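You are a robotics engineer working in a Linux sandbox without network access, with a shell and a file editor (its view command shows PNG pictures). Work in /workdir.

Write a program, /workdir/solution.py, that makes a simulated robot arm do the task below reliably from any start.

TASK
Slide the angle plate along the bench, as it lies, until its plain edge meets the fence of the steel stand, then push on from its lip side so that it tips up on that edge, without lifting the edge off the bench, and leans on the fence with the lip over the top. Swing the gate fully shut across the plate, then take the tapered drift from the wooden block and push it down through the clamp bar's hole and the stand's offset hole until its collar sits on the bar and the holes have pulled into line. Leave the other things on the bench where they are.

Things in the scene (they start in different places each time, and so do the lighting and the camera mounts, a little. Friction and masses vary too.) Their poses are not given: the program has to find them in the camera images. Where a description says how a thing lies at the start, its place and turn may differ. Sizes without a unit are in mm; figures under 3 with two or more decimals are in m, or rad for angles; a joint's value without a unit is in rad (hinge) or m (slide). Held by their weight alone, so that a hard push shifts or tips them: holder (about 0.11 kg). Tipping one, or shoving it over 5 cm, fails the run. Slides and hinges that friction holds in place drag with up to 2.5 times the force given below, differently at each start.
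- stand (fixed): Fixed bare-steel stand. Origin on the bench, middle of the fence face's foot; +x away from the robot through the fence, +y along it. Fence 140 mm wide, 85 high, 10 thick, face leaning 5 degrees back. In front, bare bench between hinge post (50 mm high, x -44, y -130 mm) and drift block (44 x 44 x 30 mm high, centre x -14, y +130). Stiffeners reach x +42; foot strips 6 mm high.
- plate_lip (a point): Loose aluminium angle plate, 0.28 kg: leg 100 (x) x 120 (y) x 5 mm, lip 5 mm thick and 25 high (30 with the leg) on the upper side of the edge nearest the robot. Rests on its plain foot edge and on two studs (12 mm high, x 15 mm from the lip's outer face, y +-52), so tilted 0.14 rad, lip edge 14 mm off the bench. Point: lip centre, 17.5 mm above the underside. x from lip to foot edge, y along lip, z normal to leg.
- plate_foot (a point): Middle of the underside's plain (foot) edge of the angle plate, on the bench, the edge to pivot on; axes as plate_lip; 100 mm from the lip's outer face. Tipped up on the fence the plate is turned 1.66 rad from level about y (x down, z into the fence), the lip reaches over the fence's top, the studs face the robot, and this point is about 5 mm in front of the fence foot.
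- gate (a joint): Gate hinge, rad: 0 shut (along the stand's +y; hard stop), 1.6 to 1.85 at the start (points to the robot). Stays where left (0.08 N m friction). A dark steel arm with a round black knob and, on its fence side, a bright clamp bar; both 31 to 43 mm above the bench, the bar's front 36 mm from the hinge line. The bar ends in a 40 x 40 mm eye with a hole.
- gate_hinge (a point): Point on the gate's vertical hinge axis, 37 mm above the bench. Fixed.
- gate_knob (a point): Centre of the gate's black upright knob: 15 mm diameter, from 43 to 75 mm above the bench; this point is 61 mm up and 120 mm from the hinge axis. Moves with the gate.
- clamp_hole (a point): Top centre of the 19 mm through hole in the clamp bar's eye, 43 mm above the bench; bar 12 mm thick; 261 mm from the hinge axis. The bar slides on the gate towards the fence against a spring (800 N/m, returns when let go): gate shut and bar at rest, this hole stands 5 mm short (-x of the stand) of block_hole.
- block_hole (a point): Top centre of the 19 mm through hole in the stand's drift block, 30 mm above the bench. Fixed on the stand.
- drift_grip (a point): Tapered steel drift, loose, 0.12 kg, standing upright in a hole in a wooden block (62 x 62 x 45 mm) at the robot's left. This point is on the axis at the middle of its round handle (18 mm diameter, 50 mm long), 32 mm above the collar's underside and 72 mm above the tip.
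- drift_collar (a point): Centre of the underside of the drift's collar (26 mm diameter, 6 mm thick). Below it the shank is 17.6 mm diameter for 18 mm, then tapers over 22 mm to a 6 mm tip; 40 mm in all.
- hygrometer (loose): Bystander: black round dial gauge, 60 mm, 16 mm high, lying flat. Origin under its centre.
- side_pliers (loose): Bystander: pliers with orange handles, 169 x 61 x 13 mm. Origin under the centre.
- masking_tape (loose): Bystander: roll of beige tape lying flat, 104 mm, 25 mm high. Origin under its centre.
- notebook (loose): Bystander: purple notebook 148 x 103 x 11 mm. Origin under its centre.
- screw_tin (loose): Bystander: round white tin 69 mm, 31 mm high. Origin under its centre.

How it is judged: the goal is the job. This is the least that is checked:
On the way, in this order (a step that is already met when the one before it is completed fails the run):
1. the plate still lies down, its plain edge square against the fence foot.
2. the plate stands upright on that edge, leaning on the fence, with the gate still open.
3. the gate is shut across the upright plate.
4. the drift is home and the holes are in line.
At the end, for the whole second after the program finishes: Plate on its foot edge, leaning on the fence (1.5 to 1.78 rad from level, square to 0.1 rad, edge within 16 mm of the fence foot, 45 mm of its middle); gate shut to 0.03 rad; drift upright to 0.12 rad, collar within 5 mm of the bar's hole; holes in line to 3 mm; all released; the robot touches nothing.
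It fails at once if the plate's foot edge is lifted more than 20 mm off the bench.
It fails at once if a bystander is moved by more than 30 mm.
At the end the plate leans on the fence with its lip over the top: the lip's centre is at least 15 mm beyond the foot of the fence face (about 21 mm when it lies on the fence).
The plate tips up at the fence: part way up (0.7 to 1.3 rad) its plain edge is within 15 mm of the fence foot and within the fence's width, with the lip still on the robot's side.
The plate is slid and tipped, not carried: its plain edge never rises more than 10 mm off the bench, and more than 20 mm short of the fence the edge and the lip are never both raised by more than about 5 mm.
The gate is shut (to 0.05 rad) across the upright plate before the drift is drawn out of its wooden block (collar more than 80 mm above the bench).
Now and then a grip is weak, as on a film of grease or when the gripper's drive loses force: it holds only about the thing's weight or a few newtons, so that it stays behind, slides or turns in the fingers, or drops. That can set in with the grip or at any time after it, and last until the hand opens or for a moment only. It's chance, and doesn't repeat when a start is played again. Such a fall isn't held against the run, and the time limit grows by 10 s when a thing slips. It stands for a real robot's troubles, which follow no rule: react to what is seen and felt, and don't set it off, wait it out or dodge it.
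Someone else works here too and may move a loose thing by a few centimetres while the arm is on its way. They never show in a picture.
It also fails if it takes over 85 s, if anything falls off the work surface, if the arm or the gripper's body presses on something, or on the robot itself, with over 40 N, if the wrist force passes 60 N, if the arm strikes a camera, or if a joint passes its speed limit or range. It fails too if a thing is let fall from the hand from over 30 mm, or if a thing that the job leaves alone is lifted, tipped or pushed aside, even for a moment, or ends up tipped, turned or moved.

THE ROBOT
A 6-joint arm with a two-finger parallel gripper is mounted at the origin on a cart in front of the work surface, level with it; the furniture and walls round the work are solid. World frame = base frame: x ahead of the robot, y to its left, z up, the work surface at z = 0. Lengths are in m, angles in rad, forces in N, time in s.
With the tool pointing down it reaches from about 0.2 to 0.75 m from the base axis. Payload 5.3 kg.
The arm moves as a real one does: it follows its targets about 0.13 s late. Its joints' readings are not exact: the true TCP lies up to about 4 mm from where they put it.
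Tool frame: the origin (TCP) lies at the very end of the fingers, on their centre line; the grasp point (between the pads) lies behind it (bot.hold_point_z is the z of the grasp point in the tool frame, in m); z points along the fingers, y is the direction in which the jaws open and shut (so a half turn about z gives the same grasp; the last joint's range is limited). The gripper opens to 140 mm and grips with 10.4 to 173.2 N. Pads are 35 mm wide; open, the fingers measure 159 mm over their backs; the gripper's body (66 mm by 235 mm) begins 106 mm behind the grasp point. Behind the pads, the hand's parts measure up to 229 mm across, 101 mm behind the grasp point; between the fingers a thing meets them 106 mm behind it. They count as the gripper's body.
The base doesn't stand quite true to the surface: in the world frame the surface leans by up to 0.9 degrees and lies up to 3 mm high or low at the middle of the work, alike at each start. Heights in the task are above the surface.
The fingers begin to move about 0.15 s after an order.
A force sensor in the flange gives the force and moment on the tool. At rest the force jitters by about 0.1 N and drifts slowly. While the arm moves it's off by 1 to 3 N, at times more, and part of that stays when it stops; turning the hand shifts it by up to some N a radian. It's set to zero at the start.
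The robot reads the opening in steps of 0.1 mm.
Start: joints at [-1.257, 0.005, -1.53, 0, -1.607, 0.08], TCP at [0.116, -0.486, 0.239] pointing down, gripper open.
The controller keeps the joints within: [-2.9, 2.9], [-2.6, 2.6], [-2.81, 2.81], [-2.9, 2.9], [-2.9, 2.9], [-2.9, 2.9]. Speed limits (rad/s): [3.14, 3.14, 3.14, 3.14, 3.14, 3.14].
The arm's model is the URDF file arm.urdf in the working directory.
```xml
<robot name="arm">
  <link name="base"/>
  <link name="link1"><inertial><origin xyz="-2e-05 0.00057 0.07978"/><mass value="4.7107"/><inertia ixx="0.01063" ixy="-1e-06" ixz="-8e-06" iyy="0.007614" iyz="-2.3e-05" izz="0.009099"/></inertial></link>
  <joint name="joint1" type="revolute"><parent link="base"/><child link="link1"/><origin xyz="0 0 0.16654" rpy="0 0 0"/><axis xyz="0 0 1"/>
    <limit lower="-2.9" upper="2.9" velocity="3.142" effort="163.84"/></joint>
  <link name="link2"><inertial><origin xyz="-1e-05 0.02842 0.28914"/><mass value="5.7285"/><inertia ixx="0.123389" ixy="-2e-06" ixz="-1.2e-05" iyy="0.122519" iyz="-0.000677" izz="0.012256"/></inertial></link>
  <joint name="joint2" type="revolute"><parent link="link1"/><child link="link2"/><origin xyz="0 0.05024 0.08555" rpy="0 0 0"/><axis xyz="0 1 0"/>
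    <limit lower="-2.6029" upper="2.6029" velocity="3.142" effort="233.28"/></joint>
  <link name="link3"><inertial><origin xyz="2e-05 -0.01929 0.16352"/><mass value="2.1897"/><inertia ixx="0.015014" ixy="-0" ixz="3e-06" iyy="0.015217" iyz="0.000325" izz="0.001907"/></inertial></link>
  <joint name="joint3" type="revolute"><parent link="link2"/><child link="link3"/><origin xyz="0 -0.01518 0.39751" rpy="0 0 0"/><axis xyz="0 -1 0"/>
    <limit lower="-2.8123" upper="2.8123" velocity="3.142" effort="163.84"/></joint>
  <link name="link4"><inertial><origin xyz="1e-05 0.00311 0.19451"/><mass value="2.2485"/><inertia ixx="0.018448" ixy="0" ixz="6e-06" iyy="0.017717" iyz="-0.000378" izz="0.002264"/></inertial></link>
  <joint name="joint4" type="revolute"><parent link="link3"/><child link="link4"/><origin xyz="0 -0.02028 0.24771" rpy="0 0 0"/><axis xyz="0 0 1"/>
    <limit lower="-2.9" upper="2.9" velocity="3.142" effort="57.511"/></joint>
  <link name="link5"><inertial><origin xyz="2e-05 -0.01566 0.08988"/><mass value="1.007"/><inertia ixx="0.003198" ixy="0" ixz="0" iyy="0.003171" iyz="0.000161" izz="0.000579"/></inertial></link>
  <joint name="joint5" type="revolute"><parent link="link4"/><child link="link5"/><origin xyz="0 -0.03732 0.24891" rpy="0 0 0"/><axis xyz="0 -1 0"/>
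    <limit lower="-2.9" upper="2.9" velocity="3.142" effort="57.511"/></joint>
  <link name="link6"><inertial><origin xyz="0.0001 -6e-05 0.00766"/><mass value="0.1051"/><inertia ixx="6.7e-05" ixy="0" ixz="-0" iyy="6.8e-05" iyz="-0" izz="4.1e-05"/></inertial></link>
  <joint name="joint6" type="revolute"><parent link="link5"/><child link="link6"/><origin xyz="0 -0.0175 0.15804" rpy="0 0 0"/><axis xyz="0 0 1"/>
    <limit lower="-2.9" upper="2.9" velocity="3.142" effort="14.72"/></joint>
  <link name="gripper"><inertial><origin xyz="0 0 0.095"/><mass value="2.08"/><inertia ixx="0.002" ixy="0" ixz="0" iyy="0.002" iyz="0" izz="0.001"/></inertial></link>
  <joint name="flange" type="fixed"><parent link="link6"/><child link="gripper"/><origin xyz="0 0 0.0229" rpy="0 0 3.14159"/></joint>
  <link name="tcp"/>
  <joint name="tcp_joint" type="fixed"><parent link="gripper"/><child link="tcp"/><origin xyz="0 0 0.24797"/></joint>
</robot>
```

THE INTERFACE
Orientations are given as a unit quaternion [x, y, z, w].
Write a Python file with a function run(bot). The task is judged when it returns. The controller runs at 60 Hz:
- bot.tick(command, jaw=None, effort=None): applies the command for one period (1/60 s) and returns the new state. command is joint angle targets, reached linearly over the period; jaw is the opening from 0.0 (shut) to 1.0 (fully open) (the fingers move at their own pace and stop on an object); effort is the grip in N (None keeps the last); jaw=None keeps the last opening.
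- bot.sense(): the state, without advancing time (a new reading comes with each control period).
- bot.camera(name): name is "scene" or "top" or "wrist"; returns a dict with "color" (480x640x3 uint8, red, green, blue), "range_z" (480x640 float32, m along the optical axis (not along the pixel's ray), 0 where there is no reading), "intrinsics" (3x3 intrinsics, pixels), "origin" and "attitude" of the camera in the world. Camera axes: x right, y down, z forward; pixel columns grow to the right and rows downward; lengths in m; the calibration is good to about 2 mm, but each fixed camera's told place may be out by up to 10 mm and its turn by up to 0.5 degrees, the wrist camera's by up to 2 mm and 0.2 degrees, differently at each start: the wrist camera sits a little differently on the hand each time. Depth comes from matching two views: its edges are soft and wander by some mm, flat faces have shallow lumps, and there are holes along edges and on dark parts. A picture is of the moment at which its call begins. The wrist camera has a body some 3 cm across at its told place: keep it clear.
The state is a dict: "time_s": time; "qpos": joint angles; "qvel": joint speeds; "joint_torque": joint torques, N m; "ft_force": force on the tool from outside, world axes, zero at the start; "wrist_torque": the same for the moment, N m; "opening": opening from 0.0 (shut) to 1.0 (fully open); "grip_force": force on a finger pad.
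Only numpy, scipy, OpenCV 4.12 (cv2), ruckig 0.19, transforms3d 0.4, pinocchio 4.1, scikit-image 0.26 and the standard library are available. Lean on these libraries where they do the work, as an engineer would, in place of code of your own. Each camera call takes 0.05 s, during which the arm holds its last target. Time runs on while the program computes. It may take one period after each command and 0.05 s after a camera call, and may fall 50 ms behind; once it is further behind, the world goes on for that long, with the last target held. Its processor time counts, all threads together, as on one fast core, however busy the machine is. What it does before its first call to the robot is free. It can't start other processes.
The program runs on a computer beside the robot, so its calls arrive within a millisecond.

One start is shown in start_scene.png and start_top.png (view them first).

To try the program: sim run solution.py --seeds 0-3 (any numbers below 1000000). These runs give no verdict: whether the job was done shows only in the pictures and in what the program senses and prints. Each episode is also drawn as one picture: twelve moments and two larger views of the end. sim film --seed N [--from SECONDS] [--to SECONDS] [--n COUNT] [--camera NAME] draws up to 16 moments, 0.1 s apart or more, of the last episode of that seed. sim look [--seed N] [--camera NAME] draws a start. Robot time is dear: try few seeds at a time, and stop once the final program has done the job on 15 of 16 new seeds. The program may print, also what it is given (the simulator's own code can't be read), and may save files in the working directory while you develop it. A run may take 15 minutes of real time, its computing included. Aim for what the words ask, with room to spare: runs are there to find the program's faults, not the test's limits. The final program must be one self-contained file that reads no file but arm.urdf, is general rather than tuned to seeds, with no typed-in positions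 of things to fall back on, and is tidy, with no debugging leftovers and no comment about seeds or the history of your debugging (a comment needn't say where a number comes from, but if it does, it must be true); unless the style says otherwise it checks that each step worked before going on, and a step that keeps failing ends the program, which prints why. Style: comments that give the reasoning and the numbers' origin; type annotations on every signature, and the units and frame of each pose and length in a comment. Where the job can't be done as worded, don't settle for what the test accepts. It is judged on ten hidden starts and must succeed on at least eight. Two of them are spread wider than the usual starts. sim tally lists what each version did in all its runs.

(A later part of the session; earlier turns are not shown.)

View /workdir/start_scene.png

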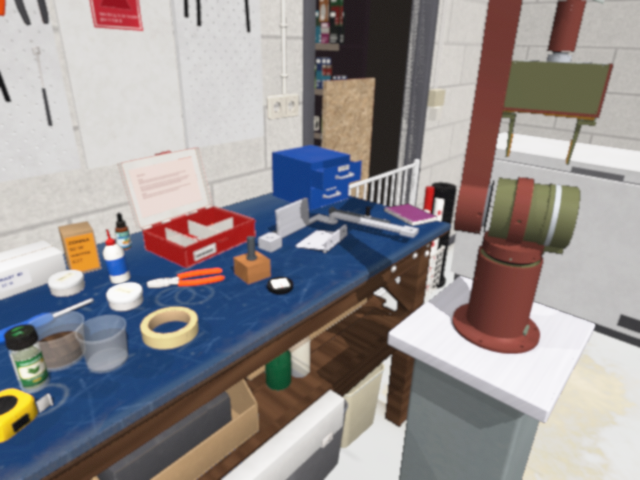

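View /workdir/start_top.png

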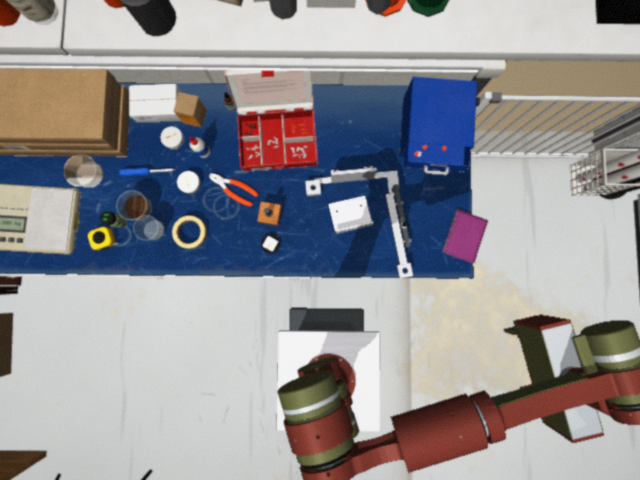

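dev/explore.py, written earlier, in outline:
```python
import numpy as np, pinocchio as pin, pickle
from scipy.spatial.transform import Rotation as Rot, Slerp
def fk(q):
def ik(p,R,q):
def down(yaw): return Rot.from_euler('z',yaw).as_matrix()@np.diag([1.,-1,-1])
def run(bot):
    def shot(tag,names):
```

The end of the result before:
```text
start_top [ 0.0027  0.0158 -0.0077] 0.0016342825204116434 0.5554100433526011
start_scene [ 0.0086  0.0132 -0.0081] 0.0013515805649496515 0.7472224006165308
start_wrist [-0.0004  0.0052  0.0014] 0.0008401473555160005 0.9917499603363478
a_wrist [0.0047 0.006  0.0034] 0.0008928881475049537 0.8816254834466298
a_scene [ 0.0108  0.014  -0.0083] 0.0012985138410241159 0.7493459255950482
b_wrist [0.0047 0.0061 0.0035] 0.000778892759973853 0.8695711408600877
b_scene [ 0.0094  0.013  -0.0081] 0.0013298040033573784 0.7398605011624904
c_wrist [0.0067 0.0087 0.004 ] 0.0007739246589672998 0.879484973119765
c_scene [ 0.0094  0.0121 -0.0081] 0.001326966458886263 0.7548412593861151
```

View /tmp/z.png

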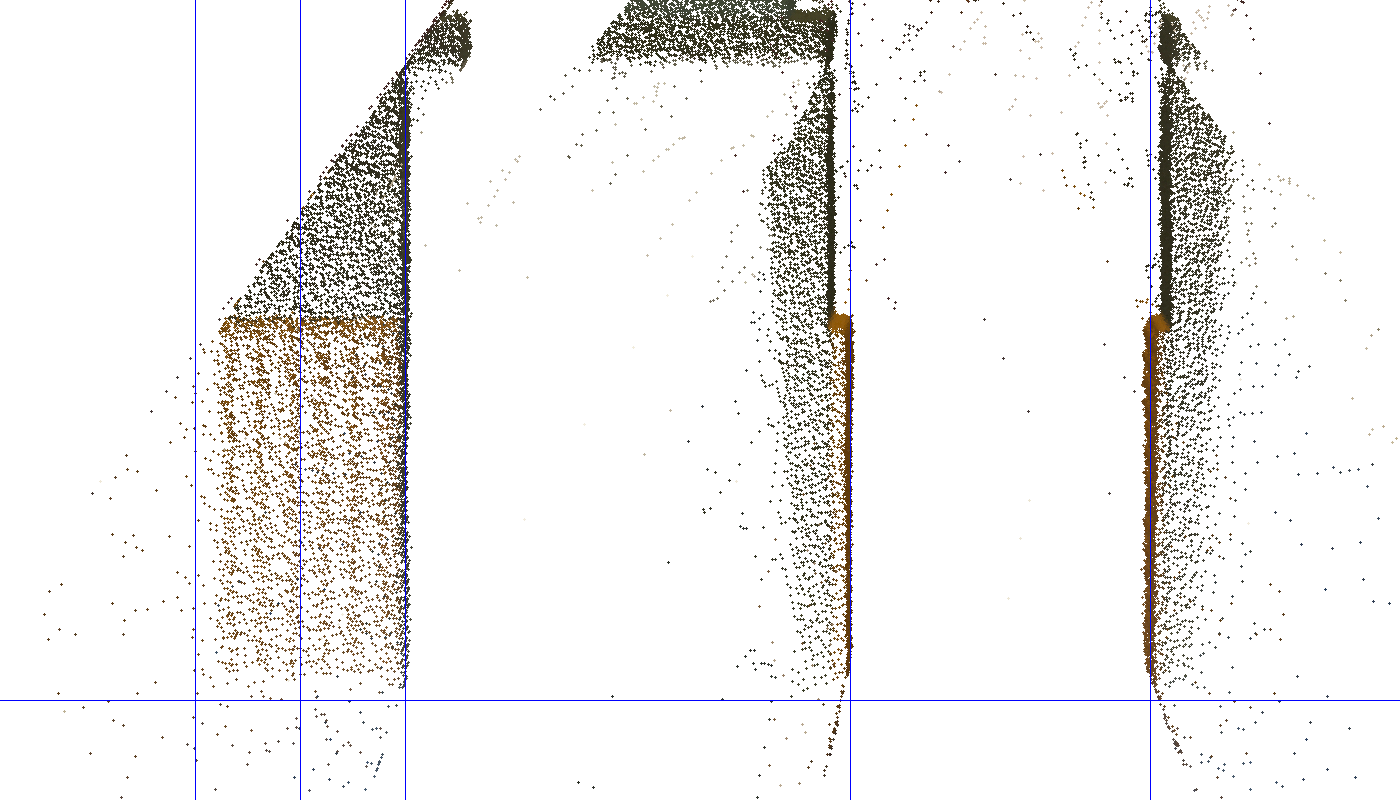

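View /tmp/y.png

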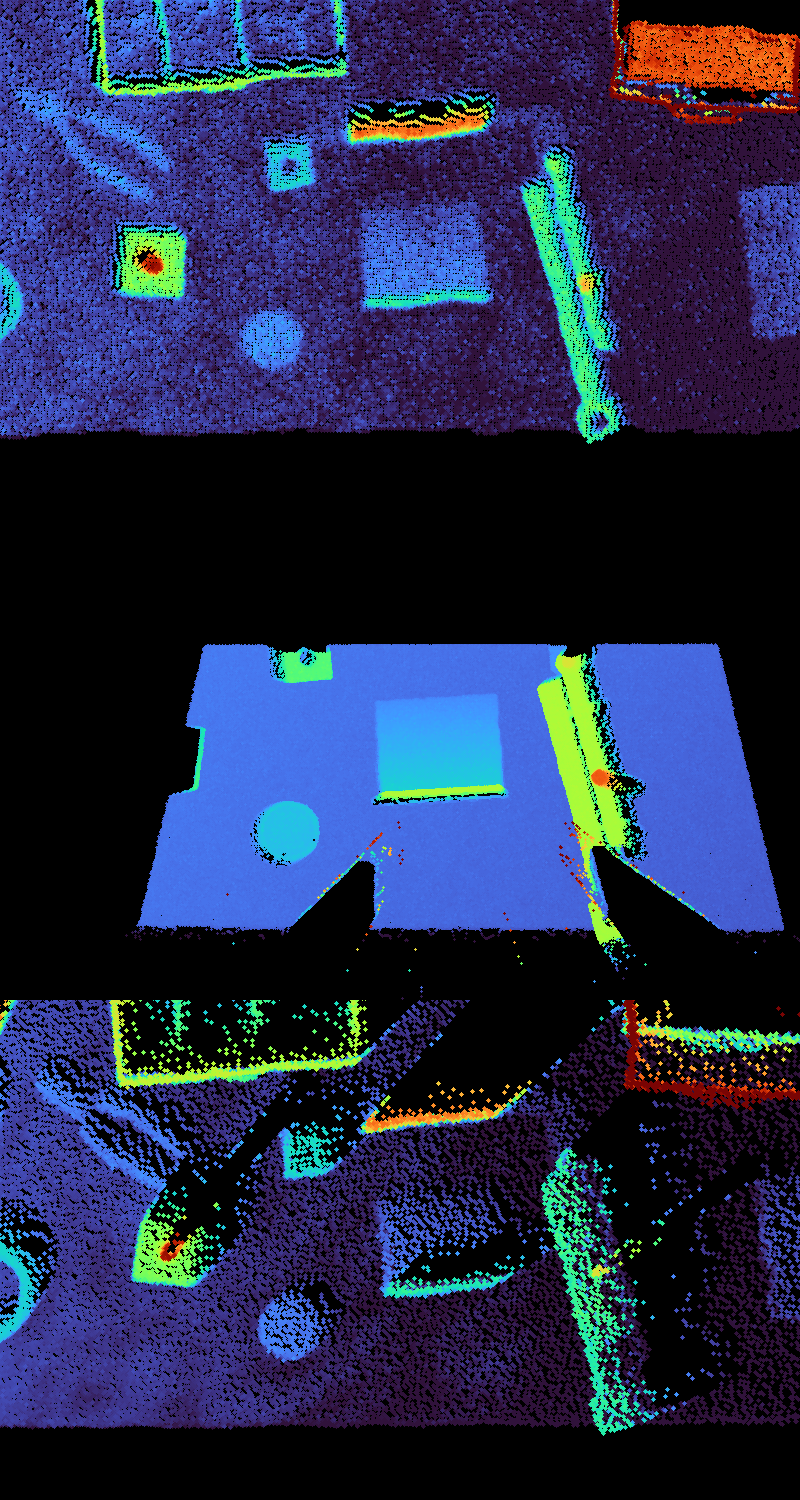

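```bash
cd /workdir; for s in $(seq 7 30); do sim look --seed $s --camera top >/dev/null; done; python3 -c "
import cv2
im=[cv2.resize(cv2.imread(f'pics/look_{i}.png')[125:305,160:500],None,fx=1.15,fy=1.15) for i in range(8,32)]
cv2.imwrite('/tmp/z.png',cv2.vconcat([cv2.hconcat(im[i:i+4]) for i in range(0,24,4)]))"
cat > dev/v3.py <<'EOF'
import pickle,cv2,numpy as np,sys
sys.path.insert(0,'dev')
from explore import *
np.set_printoptions(precision=5,suppress=True,linewidth=200)
o=pickle.load(open('dev/explore.pkl','rb'))
for k in o:
    if k.endswith('wrist'):
        c=o[k];p,R=fk(c['q']);print(k,R.T@(c['origin']-p))
EOF
python3 dev/v3.py
```

View /tmp/z.png

```text
start_wrist [ 0.09225 -0.01644 -0.20876]
a_wrist [ 0.09222 -0.01645 -0.20875]
b_wrist [ 0.09225 -0.01645 -0.20878]
c_wrist [ 0.09221 -0.01642 -0.20872]
d_wrist [ 0.09225 -0.01645 -0.20876]
e_wrist [ 0.09225 -0.01645 -0.20877]
f_wrist [ 0.09241 -0.01645 -0.20876]
g_wrist [ 0.09226 -0.01645 -0.20879]
```

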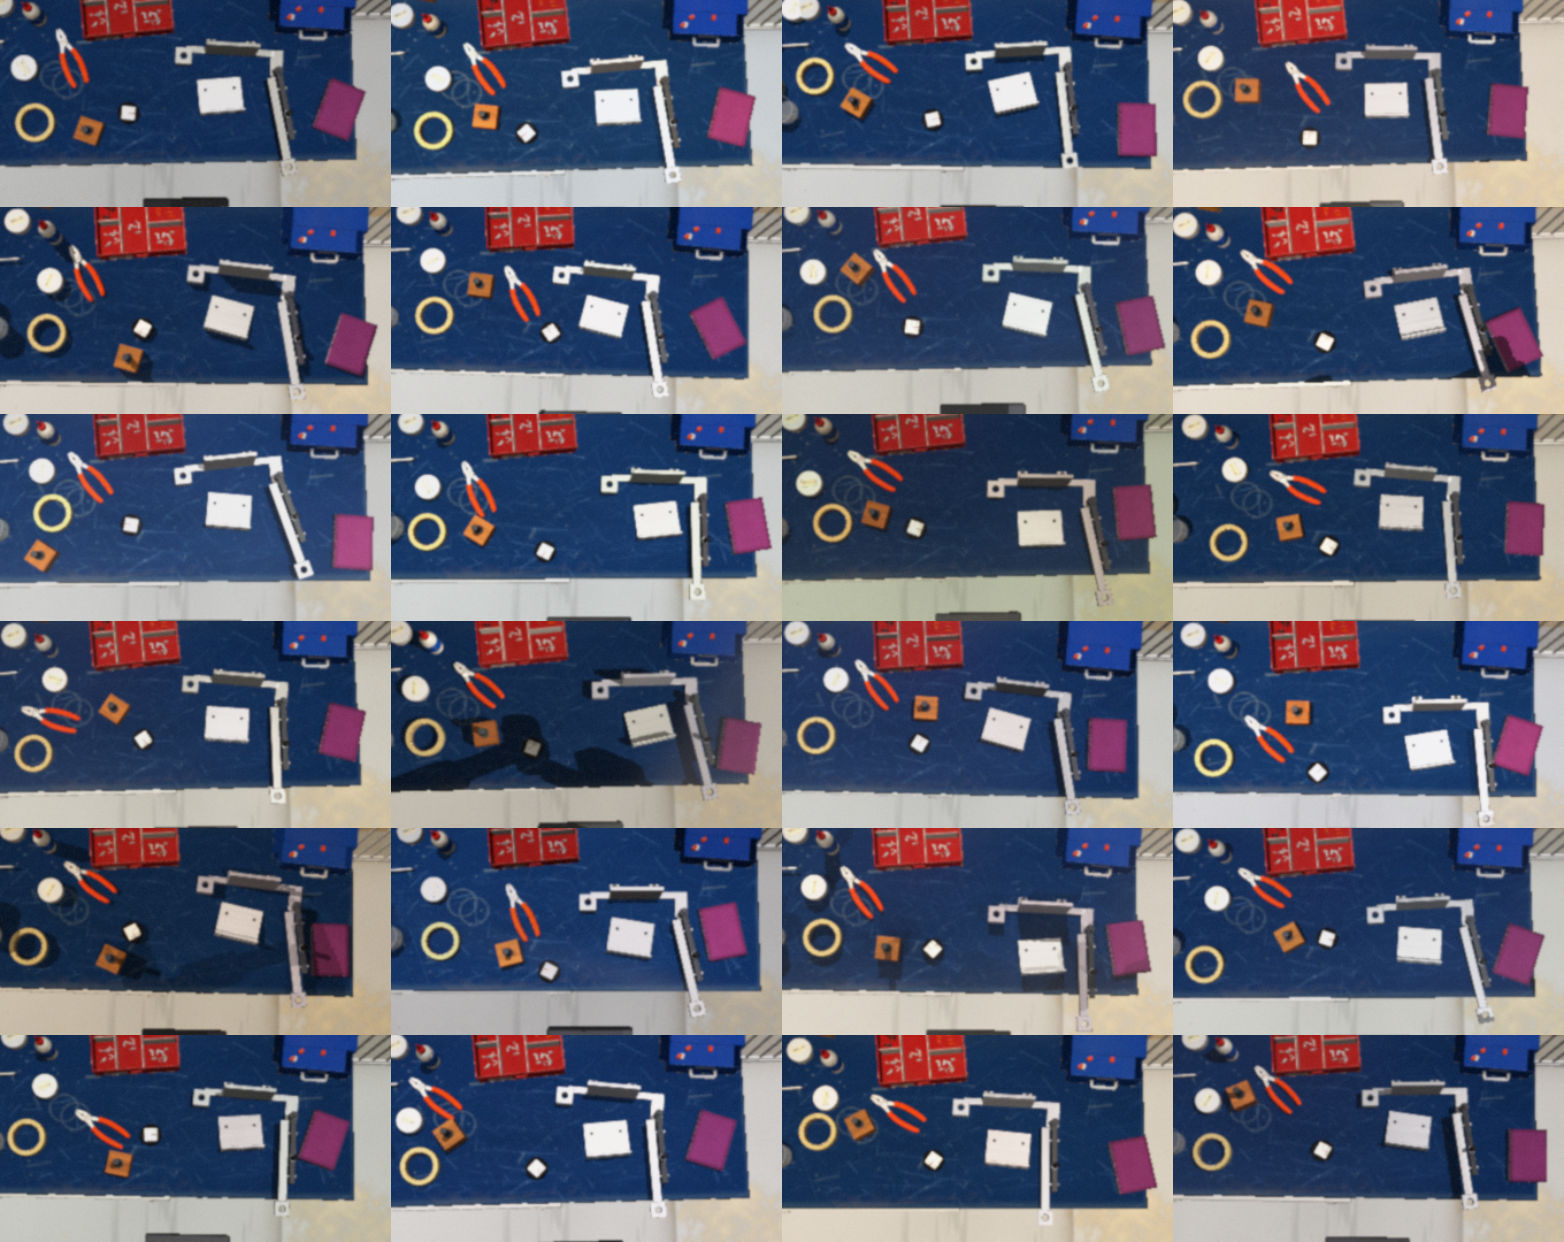

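```bash
cd /workdir; cat > solution.py <<'EOF'
"""Tip an angle plate up against a fence, shut the gate on it and pin the gate with a drift."""
from __future__ import annotations

from dataclasses import dataclass
from typing import Any, Callable, Sequence

import cv2
import numpy as np
import pinocchio as pin
import ruckig
from pinocchio import SE3
from scipy.optimize import least_squares
from scipy.spatial.transform import Rotation

Array = np.ndarray
Shape = Callable[[Array], Array]

DT = 1 / 60
LAG = 0.13
JAW_SPAN = 0.140
FINGER_HALF_WIDTH = 0.0175
FINGER_THICKNESS = 0.0095

FENCE_LEAN = np.radians(5)
HINGE = np.array([-0.044, -0.130, 0.0])
BLOCK = np.array([-0.014, 0.130, 0.0])
KNOB_REACH, KNOB_RADIUS = 0.120, 0.0075
EYE = np.array([0.025, 0.260, 0.0])
BAR_TOP = 0.043
HOLE_OFFSET = 0.005
LEG, SHEET = 0.100, 0.005
LYING, LEANING = 0.14, np.pi / 2 + FENCE_LEAN
HOLDER_TOP = 0.045
DRIFT_TIP, DRIFT_COLLAR, DRIFT_TOP = -0.040, 0.006, 0.057


class Failure(Exception):
    """A step cannot be done."""


def frame(x: float = 0.0, y: float = 0.0, z: float = 0.0, yaw: float = 0.0, pitch: float = 0.0) -> SE3:
    return SE3(pin.rpy.rpyToMatrix(0.0, float(pitch), float(yaw)), np.array([x, y, z], float))


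DOWN = SE3(np.diag([1.0, -1.0, -1.0]), np.zeros(3))


def hand(base: SE3, x: float, y: float, z: float, yaw: float = 0.0) -> SE3:
    return base * frame(x, y, z, yaw) * DOWN


def shifted(pose: SE3, offset: Array) -> SE3:
    return SE3(pose.rotation, pose.translation + offset)


def local(pose: SE3, points: Array) -> Array:
    return (points - pose.translation) @ pose.rotation


def planar(base: SE3, pose: SE3) -> tuple[float, float, float]:
    rel = base.actInv(pose)
    return rel.translation[0], rel.translation[1], np.arctan2(-rel.rotation[0, 1], rel.rotation[1, 1])


def box(p: Array, x: tuple[float, float], y: tuple[float, float], z: tuple[float, float]) -> Array:
    limits = np.array([x, y, z])
    d = np.abs(p - limits.mean(1)) - np.ptp(limits, axis=1) / 2
    return np.linalg.norm(np.maximum(d, 0), axis=1) + np.minimum(d.max(1), 0)


def rod(p: Array, radius: float | Array, z: tuple[float, float]) -> Array:
    side = np.hypot(p[:, 0], p[:, 1]) - radius
    end = np.maximum(z[0] - p[:, 2], p[:, 2] - z[1])
    return np.hypot(np.maximum(side, 0), np.maximum(end, 0)) + np.minimum(np.maximum(side, end), 0)


def holed(p: Array, half: float, z: tuple[float, float]) -> Array:
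    return np.maximum(box(p, (-half, half), (-half, half), z), 0.0095 - np.hypot(p[:, 0], p[:, 1]))


def stand_shape(p: Array) -> Array:
    fence = box(local(frame(pitch=FENCE_LEAN), p), (0, 0.010), (-0.070, 0.070), (-0.05, 0.085))
    return np.minimum.reduce([fence, holed(p - BLOCK, 0.022, (-0.05, 0.030)), rod(p - HINGE, 0.011, (-0.05, 0.050))])


def eye_shape(p: Array) -> Array:
    bar = box(p, (-0.011, 0.011), (-0.240, -0.015), (0.031, BAR_TOP))
    return np.minimum(holed(p, 0.020, (0.031, BAR_TOP)), bar)


def gate_shape(p: Array) -> Array:
    arm = box(p, (-0.008, 0.008), (0, 0.190), (0.031, BAR_TOP))
    knob = rod(p - [0, KNOB_REACH, 0], KNOB_RADIUS, (0.035, 0.075))
    return np.minimum.reduce([arm, knob, eye_shape(p - EYE)])


def plate_shape(p: Array) -> Array:
    return np.minimum(box(p, (-LEG, 0), (-0.060, 0.060), (0, SHEET)),
                      box(p, (-LEG, SHEET - LEG), (-0.060, 0.060), (0, 0.030)))


def lying_plate_shape(p: Array) -> Array:
    return plate_shape(local(frame(pitch=LYING), p))


def drift_shape(p: Array) -> Array:
    radius = np.interp(p[:, 2], [DRIFT_TIP, -0.018, 0.0, DRIFT_COLLAR], [0.003, 0.0088, 0.0088, 0.009])
    return np.minimum(rod(p, radius, (DRIFT_TIP, DRIFT_TOP)), rod(p, 0.013, (0, DRIFT_COLLAR)))


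def patch(x: Sequence[float], y: Sequence[float], z: float) -> Array:
    return np.array([(a, b, z) for a in x for b in y])


def ring(radius: float, z: float, count: int) -> Array:
    angle = np.linspace(0, 2 * np.pi, count, endpoint=False)
    return np.c_[radius * np.cos(angle), radius * np.sin(angle), np.full(count, z)]


ACROSS = np.linspace(-0.052, 0.052, 5)
STAND_PROBES = np.vstack([patch([0.012], np.linspace(-0.062, 0.062, 14), 0.085),
                          ring(0.016, 0.030, 8) + BLOCK, ring(0.004, 0.050, 3) + HINGE,
                          patch([-0.012], ACROSS, 0.0), patch([0.012], [-0.082, 0.082], 0.005)])
GATE_PROBES = np.vstack([patch([0.0, 0.025], np.linspace(0.04, 0.18, 8), BAR_TOP),
                         patch([0.0], [KNOB_REACH], 0.075), patch([0.025], [0.2, 0.22, 0.24], BAR_TOP)])
PLATE_PROBES = np.vstack([patch([-0.095], np.linspace(-0.055, 0.055, 10), 0.043), patch([-0.080], ACROSS, 0.016),
                          patch([-0.045], ACROSS, 0.011), patch([-0.015], ACROSS, 0.007),
                          patch([-0.095, -0.080, -0.060], [-0.068, 0.068], 0.0), patch([-0.110], ACROSS, 0.0)])
HOLDER_PROBES = np.vstack([ring(0.004, HOLDER_TOP + DRIFT_TOP, 6), ring(0.024, HOLDER_TOP, 16), ring(0.052, 0.0, 8)])


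class View:
    CELL = 0.003

    def __init__(self, shot: dict[str, Any], tcp: SE3, gap: float) -> None:
        depth, k = shot["range_z"], shot["intrinsics"]
        row, col = np.nonzero(depth > 0)
        z = depth[row, col]
        camera = SE3(Rotation.from_quat(shot["attitude"]).as_matrix(), np.array(shot["origin"], float))
        points = local(camera.inverse(), np.c_[(col - k[0, 2]) / k[0, 0] * z, (row - k[1, 2]) / k[1, 1] * z, z])
        points = points[(points[:, 2] > -0.03) & (points[:, 2] < 0.3) & (points[:, 0] > 0.15)
                        & (np.hypot(points[:, 0], points[:, 1]) < 0.85)]
        tool = local(tcp, points)
        side = np.abs(tool[:, 1]) - gap / 2
        finger = (np.abs(tool[:, 0]) < 0.021) & (side > -0.002) & (side < 0.018) & (tool[:, 2] < 0.002)
        body = (np.abs(tool[:, 0]) < 0.05) & (np.abs(tool[:, 1]) < 0.13) & (tool[:, 2] < -0.095)
        self.points = points[~finger & ~body]
        self.tcp = tcp
        self.bench = self._bench()

    def _bench(self) -> SE3:
        low = self.points[self.points[:, 2] < 0.025]
        if len(low) < 500:
            raise Failure("the bench is not in the picture")
        low = low[::1 + len(low) // 5000]
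        design = np.c_[low[:, :2], np.ones(len(low))]
        plane = np.array([0.0, 0.0, np.percentile(low[:, 2], 35)])
        for band in (0.008, 0.005, 0.003, 0.002, 0.002):
            near = np.abs(design @ plane - low[:, 2]) < band
            plane = np.linalg.lstsq(design[near], low[near, 2], rcond=None)[0]
        return SE3(pin.exp3(np.array([plane[1], -plane[0], 0.0])), np.array([0.0, 0.0, plane[2]]))

    def on_bench(self, pose: SE3) -> SE3:
        x, y, yaw = planar(self.bench, pose)
        return self.bench * frame(x, y, 0.0, yaw)

    def search(self, probes: Array, base: SE3, x: tuple[float, float], y: tuple[float, float],
               yaws: Sequence[float]) -> tuple[SE3, float]:
        base = self.on_bench(base)
        pad = int(np.hypot(probes[:, 0], probes[:, 1]).max() / self.CELL) + 2
        count = np.round(np.array([x[1] - x[0], y[1] - y[0]]) / self.CELL).astype(int) + 1
        points = local(base, self.points)
        cell = np.round((points[:, :2] - [x[0], y[0]]) / self.CELL).astype(int) + pad
        inside = ((cell >= 0) & (cell < count + 2 * pad)).all(1)
        height = np.full(count + 2 * pad, -1.0, np.float32)
        np.maximum.at(height, tuple(cell[inside].T), points[inside, 2].astype(np.float32))
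        height = np.where(height < -0.5, cv2.dilate(height, np.ones((3, 3), np.uint8)), height)
        agreement = {z: np.maximum(1 - np.abs(height - np.float32(z)) / 0.012, 0) for z in set(probes[:, 2])}
        best = (base, -1.0)
        for yaw in yaws:
            offsets = np.round(local(frame(yaw=-yaw), probes)[:, :2] / self.CELL).astype(int) + pad
            score = np.zeros(count, np.float32)
            for (i, j), z in zip(offsets, probes[:, 2]):
                score += agreement[z][i:i + count[0], j:j + count[1]]
            i, j = np.unravel_index(score.argmax(), score.shape)
            if score[i, j] / len(probes) > best[1]:
                best = (base * frame(x[0] + i * self.CELL, y[0] + j * self.CELL, 0.0, yaw), score[i, j] / len(probes))
        return best

    def fit(self, shape: Shape, guess: SE3, free: Sequence[int], reach: float = 0.008) -> tuple[SE3, int]:
        points = local(guess, self.points)
        points = points[(np.abs(points) < 0.3).all(1) & (local(self.bench, self.points)[:, 2] > 0.003)]
        points = points[shape(points) < reach]
        if len(points) < 30:
            return guess, 0
        stride = 1 + len(points) // 2500
        sample = points[::stride]

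        def change(values: Array) -> SE3:
            twist = np.zeros(6)
            twist[list(free)] = values
            return SE3(pin.exp3(twist[3:]), twist[:3])

        result = least_squares(lambda v: shape(local(change(v), sample)), np.zeros(len(free)), loss="cauchy",
                               f_scale=0.001, x_scale=np.array([0.002] * 3 + [0.02] * 3)[list(free)],
                               ftol=1e-4, max_nfev=25)
        return guess * change(result.x), stride * int((np.abs(result.fun) < 0.002).sum())


X, Y, Z, ROLL, PITCH, YAW = range(6)


class Arm:
    def __init__(self, bot: Any) -> None:
        self.model = pin.buildModelFromUrdf("arm.urdf")
        self.data = self.model.createData()
        self.tcp_id = self.model.getFrameId("tcp")
        self.bot = bot
        self.state = bot.sense()
        self.q = np.array(self.state["qpos"], float)
        self.target = self.forward(self.q)
        self.jaw, self.effort = 1.0, 40.0
        self.load = np.zeros(3)
        self.zero = np.zeros(3)

    def forward(self, q: Array) -> SE3:
        pin.framesForwardKinematics(self.model, self.data, np.asarray(q, float))
        return self.data.oMf[self.tcp_id].copy()

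    def inverse(self, pose: SE3, q: Array) -> Array | None:
        for _ in range(40):
            now = self.forward(q)
            error = np.r_[pose.translation - now.translation, pin.log3(pose.rotation @ now.rotation.T)]
            if np.abs(error).max() < 1e-6:
                inside = (q > self.model.lowerPositionLimit + 0.04) & (q < self.model.upperPositionLimit - 0.04)
                return q if inside.all() else None
            jac = pin.computeFrameJacobian(self.model, self.data, q, self.tcp_id, pin.LOCAL_WORLD_ALIGNED)
            q = q + np.linalg.solve(jac.T @ jac + 1e-5 * np.eye(6), jac.T @ error)
        return None

    @property
    def tcp(self) -> SE3:
        return self.forward(self.state["qpos"])

    @property
    def gap(self) -> float:
        return self.state["opening"] * JAW_SPAN

    @property
    def force(self) -> Array:
        return self.load - self.zero

    def step(self, pose: SE3) -> None:
        q = self.inverse(pose, self.q)
        if q is None:
            raise Failure(f"the hand cannot reach {pose.translation.round(3)}")
        ticks = 1 + int(np.abs(q - self.q).max() / (2.4 * DT))
        for command in np.linspace(self.q, q, ticks + 1)[1:]:
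            self.state = self.bot.tick(command, jaw=self.jaw, effort=self.effort)
            self.load += 0.5 * (np.asarray(self.state["ft_force"]) - self.load)
        self.q, self.target = q, pose

    def wait(self, seconds: float) -> None:
        for _ in range(round(seconds / DT)):
            self.step(self.target)

    def settle(self) -> None:
        self.wait(LAG + 0.07)
        for _ in range(30):
            if np.abs(self.state["qvel"]).max() < 0.01:
                break
            self.step(self.target)

    def tare(self) -> None:
        self.settle()
        self.zero = self.load.copy()

    def open_to(self, gap: float) -> None:
        self.jaw = gap / JAW_SPAN

    def follow(self, path: Callable[[float], SE3], length: float, speed: float,
               stop: Callable[[], bool] = lambda: False) -> bool:
        if length < 1e-5:
            return True
        request, trajectory = ruckig.InputParameter(1), ruckig.Trajectory(1)
        request.current_position, request.target_position = [0.0], [length]
        request.max_velocity, request.max_acceleration, request.max_jerk = [speed], [1.0], [6.0]
        ruckig.Ruckig(1).calculate(request, trajectory)
        for t in np.arange(DT, trajectory.duration + DT, DT):
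            self.step(path(trajectory.at_time(min(t, trajectory.duration))[0][0] / length))
            if stop():
                return False
        return True

    def move(self, goal: SE3, speed: float = 0.4, stop: Callable[[], bool] = lambda: False) -> bool:
        start = self.target
        offset, turn = goal.translation - start.translation, pin.log3(goal.rotation @ start.rotation.T)
        return self.follow(lambda s: SE3(pin.exp3(s * turn) @ start.rotation, start.translation + s * offset),
                           max(np.linalg.norm(offset), 0.22 * np.linalg.norm(turn)), speed, stop)

    def approach(self, goal: SE3, speed: float, limit: float = 10.0) -> bool:
        self.tare()
        start = self.target
        if self.move(goal, speed, lambda: np.linalg.norm(self.force) > limit):
            return True
        self.step(self.tcp)
        self.move(start, 0.1)
        return False

    def look(self, camera: str = "wrist") -> View:
        self.settle()
        return View(self.bot.camera(camera), self.tcp, self.gap)


class Job:
    def __init__(self, arm: Arm) -> None:
        self.arm = arm

    def say(self, text: str) -> None:
        print(f"{self.arm.state['time_s']:5.1f} s  {text}")

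    def find_things(self) -> None:
        self.overview = view = self.arm.look("top")
        self.stand, score = view.search(STAND_PROBES, SE3.Identity(), (0.3, 0.75), (-0.45, 0.35), np.arange(-0.6, 0.61, 0.05))
        self.holder, score2 = view.search(HOLDER_PROBES, SE3.Identity(), (0.2, 0.75), (-0.1, 0.7), [0.0])
        self.say(f"stand {np.round(planar(SE3.Identity(), self.stand), 3)} {score:.2f} holder {self.holder.translation.round(3)} {score2:.2f}")
        view = self.survey()
        guess, score = view.search(STAND_PROBES, self.stand, (-0.024, 0.024), (-0.024, 0.024), np.arange(-0.09, 0.1, 0.03))
        self.stand, n = view.fit(stand_shape, guess, (X, Y, YAW))
        self.say(f"stand {np.round(planar(SE3.Identity(), self.stand), 4)} {score:.2f} {n}")
        self.plate = self.find_plate(view)

    def survey(self) -> View:
        self.arm.move(hand(self.stand, -0.125, 0.0, 0.19))
        return self.arm.look()

    def find_plate(self, view: View) -> SE3 | None:
        guess, score = view.search(PLATE_PROBES, self.stand, (-0.18, 0.01), (-0.09, 0.09), np.arange(-0.7, 0.71, 0.05))
        plate, n = view.fit(lying_plate_shape, guess, (X, Y, YAW))
        self.say(f"plate {np.round(planar(self.stand, plate), 4)} {score:.2f} {n}")
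        return plate if score > 0.55 else None

    def slide_plate(self) -> None:
        arm = self.arm
        height, behind = 0.022, -0.098 - FINGER_HALF_WIDTH
        arm.open_to(0.085)
        arm.move(hand(self.plate, behind - 0.012, 0.0, 0.065))
        self.plate = self.find_plate(arm.look())
        arm.move(hand(self.plate, behind - 0.012, 0.0, 0.065))
        arm.approach(hand(self.plate, behind - 0.008, 0.0, height), 0.08)
        arm.move(hand(self.plate, behind, 0.0, height), 0.04)
        x0, y0, yaw0 = planar(self.stand, self.plate * frame(-0.06))
        x1 = -0.06 - 0.006
        run_up = max(x1 - x0, 0.0)
        y1 = y0 + run_up * np.clip(-y0 / max(run_up, 1e-3), yaw0 / 2 - 0.4, yaw0 / 2 + 0.4)
        arm.follow(lambda s: hand(self.stand * frame(x0 + s * run_up, y0 + s * (y1 - y0), 0.0, (1 - s) * yaw0), behind + 0.06, 0.0, height),
                   run_up + 0.05 * abs(yaw0), 0.05, lambda: np.linalg.norm(arm.force) > 10)
        forward = self.stand.rotation[:, 0]
        arm.move(shifted(arm.target, 0.02 * forward), 0.008, lambda: -arm.force @ forward > 6)
        self.say(f"fence felt {local(self.stand, arm.tcp.translation).round(4)} {arm.force.round(1)}")
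        arm.move(shifted(arm.tcp, -0.008 * forward), 0.05)
        arm.open_to(0.05)
        self.plate = self.find_plate(arm.look())

    def tip_plate(self) -> None:
        arm = self.arm
        _, y, _ = planar(self.stand, self.plate)
        base = self.plate * frame(yaw=-planar(self.stand, self.plate)[2])
        forward = base.rotation[:, 0]
        height = 0.004

        def corner(angle: float) -> Array:
            foot = SHEET * (np.cos(angle) * np.tan(FENCE_LEAN) - np.sin(angle))
            return np.array([foot - LEG * np.cos(angle), 0.0, LEG * np.sin(angle)])

        arm.approach(hand(base, corner(LYING)[0] - FINGER_HALF_WIDTH - 0.005, 0.0, height), 0.03, 6)
        arm.tare()
        arm.move(shifted(arm.target, 0.015 * forward), 0.006, lambda: -arm.force @ forward > 4.5)
        self.say(f"fence felt {local(self.stand, arm.tcp.translation).round(4)} {arm.force.round(1)}")
        start = arm.target
        correction = np.zeros(3)

        def arc(s: float) -> SE3:
            nonlocal correction
            angle = LYING + s * (LEANING - 0.03 - LYING)
            outward = base.rotation @ [-np.cos(angle), 0.0, np.sin(angle)]
            excess = arm.force @ outward - 7.0
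            if angle < 1.1 or excess > 0:
                correction = correction + 0.0005 * excess * DT * outward
            offset = corner(angle) - corner(LYING)
            offset[2] = min(offset[2], corner(1.1)[2] - corner(LYING)[2])
            return shifted(start, base.rotation @ offset + correction)

        for _ in range(20):
            arm.step(arc(0.0))
        done = arm.follow(arc, LEG * (LEANING - LYING), 0.04, lambda: np.linalg.norm(arm.force) > 25)
        self.say(f"tipped {done} {local(self.stand, arm.tcp.translation).round(4)} {arm.force.round(1)} {correction.round(4)}")
        arm.wait(0.2)
        arm.move(shifted(arm.target, -0.04 * forward), 0.15)
        view = self.survey()
        plate, n = view.fit(plate_shape, self.stand * frame(-SHEET, y, 0.0, 0.0, LEANING), (Y, Z, ROLL, PITCH))
        self.say(f"upright {self.stand.actInv(plate).translation.round(4)} {self.stand.actInv(plate).rotation.round(3)[:,0]} {n}")
        self.view = view

    def shut_gate(self) -> None:
        arm, view = self.arm, self.view
        hinge = self.stand * frame(*HINGE)
        guess, score = view.search(GATE_PROBES, hinge, (0, 0), (0, 0), np.arange(-0.04, 2.1, 0.02))
        gate, n = view.fit(gate_shape, guess, (YAW,))
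        angle = planar(hinge, gate)[2]
        self.say(f"gate {angle:.3f} {score:.2f} {n}")

        def pusher(a: float, z: float = 0.052) -> SE3:
            return hand(hinge * frame(yaw=a), -KNOB_RADIUS - FINGER_THICKNESS, KNOB_REACH, z, -np.pi / 2)

        arm.open_to(0.0)
        first, last = angle + 0.1, 0.05
        arm.move(pusher(first, 0.11))
        arm.approach(pusher(first), 0.1)
        done = arm.follow(lambda s: pusher(first + s * (last - first)), KNOB_REACH * (first - last), 0.1, lambda: np.linalg.norm(arm.force) > 15)
        arm.tare()
        forward = self.stand.rotation[:, 0]
        arm.move(shifted(arm.target, 0.016 * forward), 0.007, lambda: -arm.force @ forward > 5)
        self.say(f"stop felt {done} {local(self.stand, arm.tcp.translation).round(4)} {arm.force.round(1)}")
        arm.wait(0.1)
        arm.move(shifted(arm.target, -0.012 * forward), 0.1)
        arm.move(shifted(arm.target, [0, 0, 0.08]))
        arm.open_to(0.06)
        arm.move(hand(self.stand, BLOCK[0] - 0.04, BLOCK[1] - 0.03, 0.135))
        view = arm.look()
        gate, n = view.fit(gate_shape, view.on_bench(hinge), (YAW,))
        self.eye, m = view.fit(eye_shape, gate * frame(*EYE), (X, Y))
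        self.say(f"gate {planar(hinge, gate)[2]:.3f} {n} eye {np.round(planar(self.stand, self.eye), 4)} {m}")

    def insert_drift(self) -> None:
        arm = self.arm
        yaw = planar(self.holder, self.stand)[2]
        holder = self.holder * frame(yaw=yaw)
        arm.move(hand(holder, -0.02, 0.0, 0.135))
        view = arm.look()
        holder, score = view.search(HOLDER_PROBES, holder, (-0.06, 0.06), (-0.06, 0.06), [0.0])
        drift, n = view.fit(drift_shape, holder * frame(z=HOLDER_TOP), (X, Y, Z), 0.005)
        self.say(f"drift {drift.translation.round(4)} {score:.2f} {n}")
        arm.move(hand(drift, 0, 0, 0.075))
        arm.approach(hand(drift, 0, 0, DRIFT_COLLAR + 0.004), 0.12)
        view = arm.look()
        drift, n = view.fit(drift_shape, drift, (X, Y, Z), 0.005)
        self.say(f"drift {drift.translation.round(4)} {n}")
        arm.move(hand(drift, 0, 0, DRIFT_COLLAR + 0.004), 0.05)
        arm.effort = 60.0
        arm.open_to(0.0)
        arm.wait(0.7)
        arm.tare()
        self.say(f"gap {arm.gap:.4f} {arm.state['grip_force']:.1f}")
        held = arm.tcp.actInv(drift)
        arm.move(shifted(arm.target, 0.065 * drift.rotation[:, 2]), 0.1)
        view = arm.look()
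        seen, n = view.fit(drift_shape, view.tcp * held, (X, Y, Z, PITCH), 0.005)
        held = view.tcp.actInv(seen)
        self.say(f"held {held.translation.round(4)} {held.rotation[:, 2].round(3)} {n} {arm.force.round(2)}")
        arm.move(self.eye * frame(0, 0, BAR_TOP - DRIFT_TIP + 0.028) * held.inverse(), 0.3)
        view = arm.look()
        seen, n = view.fit(drift_shape, view.tcp * held, (X, Y, Z, PITCH), 0.005)
        held = view.tcp.actInv(seen)
        eye, m = view.fit(eye_shape, view.on_bench(self.eye), (X, Y), 0.005)
        self.say(f"held {held.translation.round(4)} {held.rotation[:, 2].round(3)} {n} eye {np.round(planar(self.stand, eye), 4)} {m}")
        arm.move(eye * frame(HOLE_OFFSET / 2, 0, BAR_TOP - DRIFT_TIP + 0.005) * held.inverse(), 0.1)
        arm.tare()
        at = np.array([HOLE_OFFSET / 2, 0, BAR_TOP - DRIFT_TIP + 0.005])
        for _ in range(360):
            force = arm.force @ eye.rotation
            speed = min(np.interp(at[2] - BAR_TOP, [0.002, 0.008], [0.006, 0.022]), 0.001 * (22 - force[2]))
            at = at + DT * np.array([0.0005 * force[0], 0.0005 * force[1], -speed])
            arm.step(eye * frame(*at) * held.inverse())
            if force[2] > 18:
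                break
        self.say(f"seated {at.round(4)} {local(eye, (arm.tcp * held).translation).round(4)} {force.round(1)}")
        arm.wait(0.1)
        arm.open_to(0.06)
        arm.wait(0.6)
        arm.move(shifted(arm.target, [0, 0, 0.075]), 0.2)
        view = arm.look()
        seen, n = view.fit(drift_shape, eye * frame(HOLE_OFFSET, 0, BAR_TOP), (X, Y, Z, ROLL, PITCH), 0.005)
        eye2, m = view.fit(eye_shape, view.on_bench(eye * frame(HOLE_OFFSET)), (X, Y), 0.005)
        self.say(f"home {eye.actInv(seen).translation.round(4)} {eye.actInv(seen).rotation[:, 2].round(3)} {n} eye {np.round(planar(eye, eye2), 4)}")


def run(bot: Any) -> None:
    job = Job(Arm(bot))
    try:
        job.find_things()
        job.slide_plate()
        job.tip_plate()
        job.shut_gate()
        job.insert_drift()
    except Failure as why:
        job.say(f"giving up: {why}")
EOF
cat > dev/rec.py <<'EOF'

# ---- development recorder (appended to a copy of solution.py) ----
_run = run
def run(bot):
    import pickle, os, time, traceback
    class Rec:
        def __init__(s): s.log=[]; s.shots=[]; s.hold_point_z=bot.hold_point_z; s.last=None
        def sense(s): s.last=bot.sense(); return s.last
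        def tick(s,c,jaw=None,effort=None):
            r=s.last=bot.tick(c,jaw=jaw,effort=effort); s.log.append((np.array(c),jaw,r)); return r
        def camera(s,n):
            c=bot.camera(n); s.shots.append((n,s.last,c)); return c
    r=Rec()
    try: _run(r)
    except Exception: print(traceback.format_exc())
    name='dev/rec_%d.pkl'%int(abs(r.shots[0][2]['origin'][0]*1e6)%1e5)
    pickle.dump((r.log,r.shots),open(name,'wb')); print(name)
EOF
cat > dev/go.sh <<'EOF'
#!/bin/bash
cd /workdir; cat solution.py $2 dev/rec.py > dev/trial.py; sim run dev/trial.py --seeds $1
EOF
chmod +x dev/go.sh
cat > dev/t1.py <<'EOF'
import sys,pickle,time; sys.path.insert(0,'.')
from solution import *
o=pickle.load(open('dev/explore.pkl','rb'))
class B:
    def sense(s): return {'qpos':o['start_top']['q'],'opening':1}
arm=Arm(B())
def V(k): return View(o[k],arm.forward(o[k]['q']),0.14)
t=time.time();v=V('start_top');print(time.time()-t)
st,s=v.search(STAND_PROBES, SE3.Identity(), (0.3, 0.75), (-0.45, 0.35), np.arange(-0.6, 0.61, 0.05));print(planar(SE3.Identity(),st),s,time.time()-t)
h,s=v.search(HOLDER_PROBES, SE3.Identity(), (0.2, 0.75), (-0.1, 0.7), [0.0]);print(h.translation,s,time.time()-t)
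for k in('a_wrist','b_wrist'):
    t=time.time();v=V(k);print(time.time()-t)
    g,s=v.search(PLATE_PROBES, st, (-0.18, 0.01), (-0.09, 0.09), np.arange(-0.7, 0.71, 0.05));print(planar(st,g),s,time.time()-t)
    p,n=v.fit(lying_plate_shape,g,(X,Y,YAW));print(planar(st,p),n,time.time()-t)
for k in('a_wrist','c_wrist','e_wrist'):
    v=V(k);g,s=v.search(HOLDER_PROBES, h, (-0.06, 0.06), (-0.06, 0.06), [0.0])
    d,n=v.fit(drift_shape,g*frame(z=HOLDER_TOP),(X,Y,Z),0.005);print(g.translation,s,d.translation,n)
EOF
python3 dev/t1.py
```

```text
1.969998836517334
(np.float64(0.61201530072915), np.float64(-0.017878217710900802), np.float64(0.10003371181473267)) 0.7703021 2.0275933742523193
[ 0.48500884  0.25109653 -0.00444661] 0.771223 2.038254737854004
1.6981923580169678
(np.float64(-0.06002573911424044), np.float64(-0.008905200103585427), np.float64(-1.69829264831855e-05)) 0.906204 1.7448832988739014
(np.float64(-0.06242255807824128), np.float64(-0.012579055564771974), np.float64(-0.037028367639064225)) 9945 1.814626693725586
0.7986636161804199
(np.float64(-0.06002621821730159), np.float64(-0.011904077899408687), np.float64(-0.05001861447961627)) 0.90842915 0.8507277965545654
(np.float64(-0.0626253307513015), np.float64(-0.011716291947800637), np.float64(-0.034974713617106745)) 17336 0.9084787368774414
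[0.49096328 0.22403901 0.00495552] 0.7604039 [0.49430869 0.23074561 0.04975032] 1090
[0.49093545 0.23300106 0.00628137] 0.91072166 [0.49349397 0.23166413 0.05046374] 1228
[0.49094357 0.23297715 0.00653009] 0.782071 [0.49274697 0.23107406 0.05080819] 1040
```

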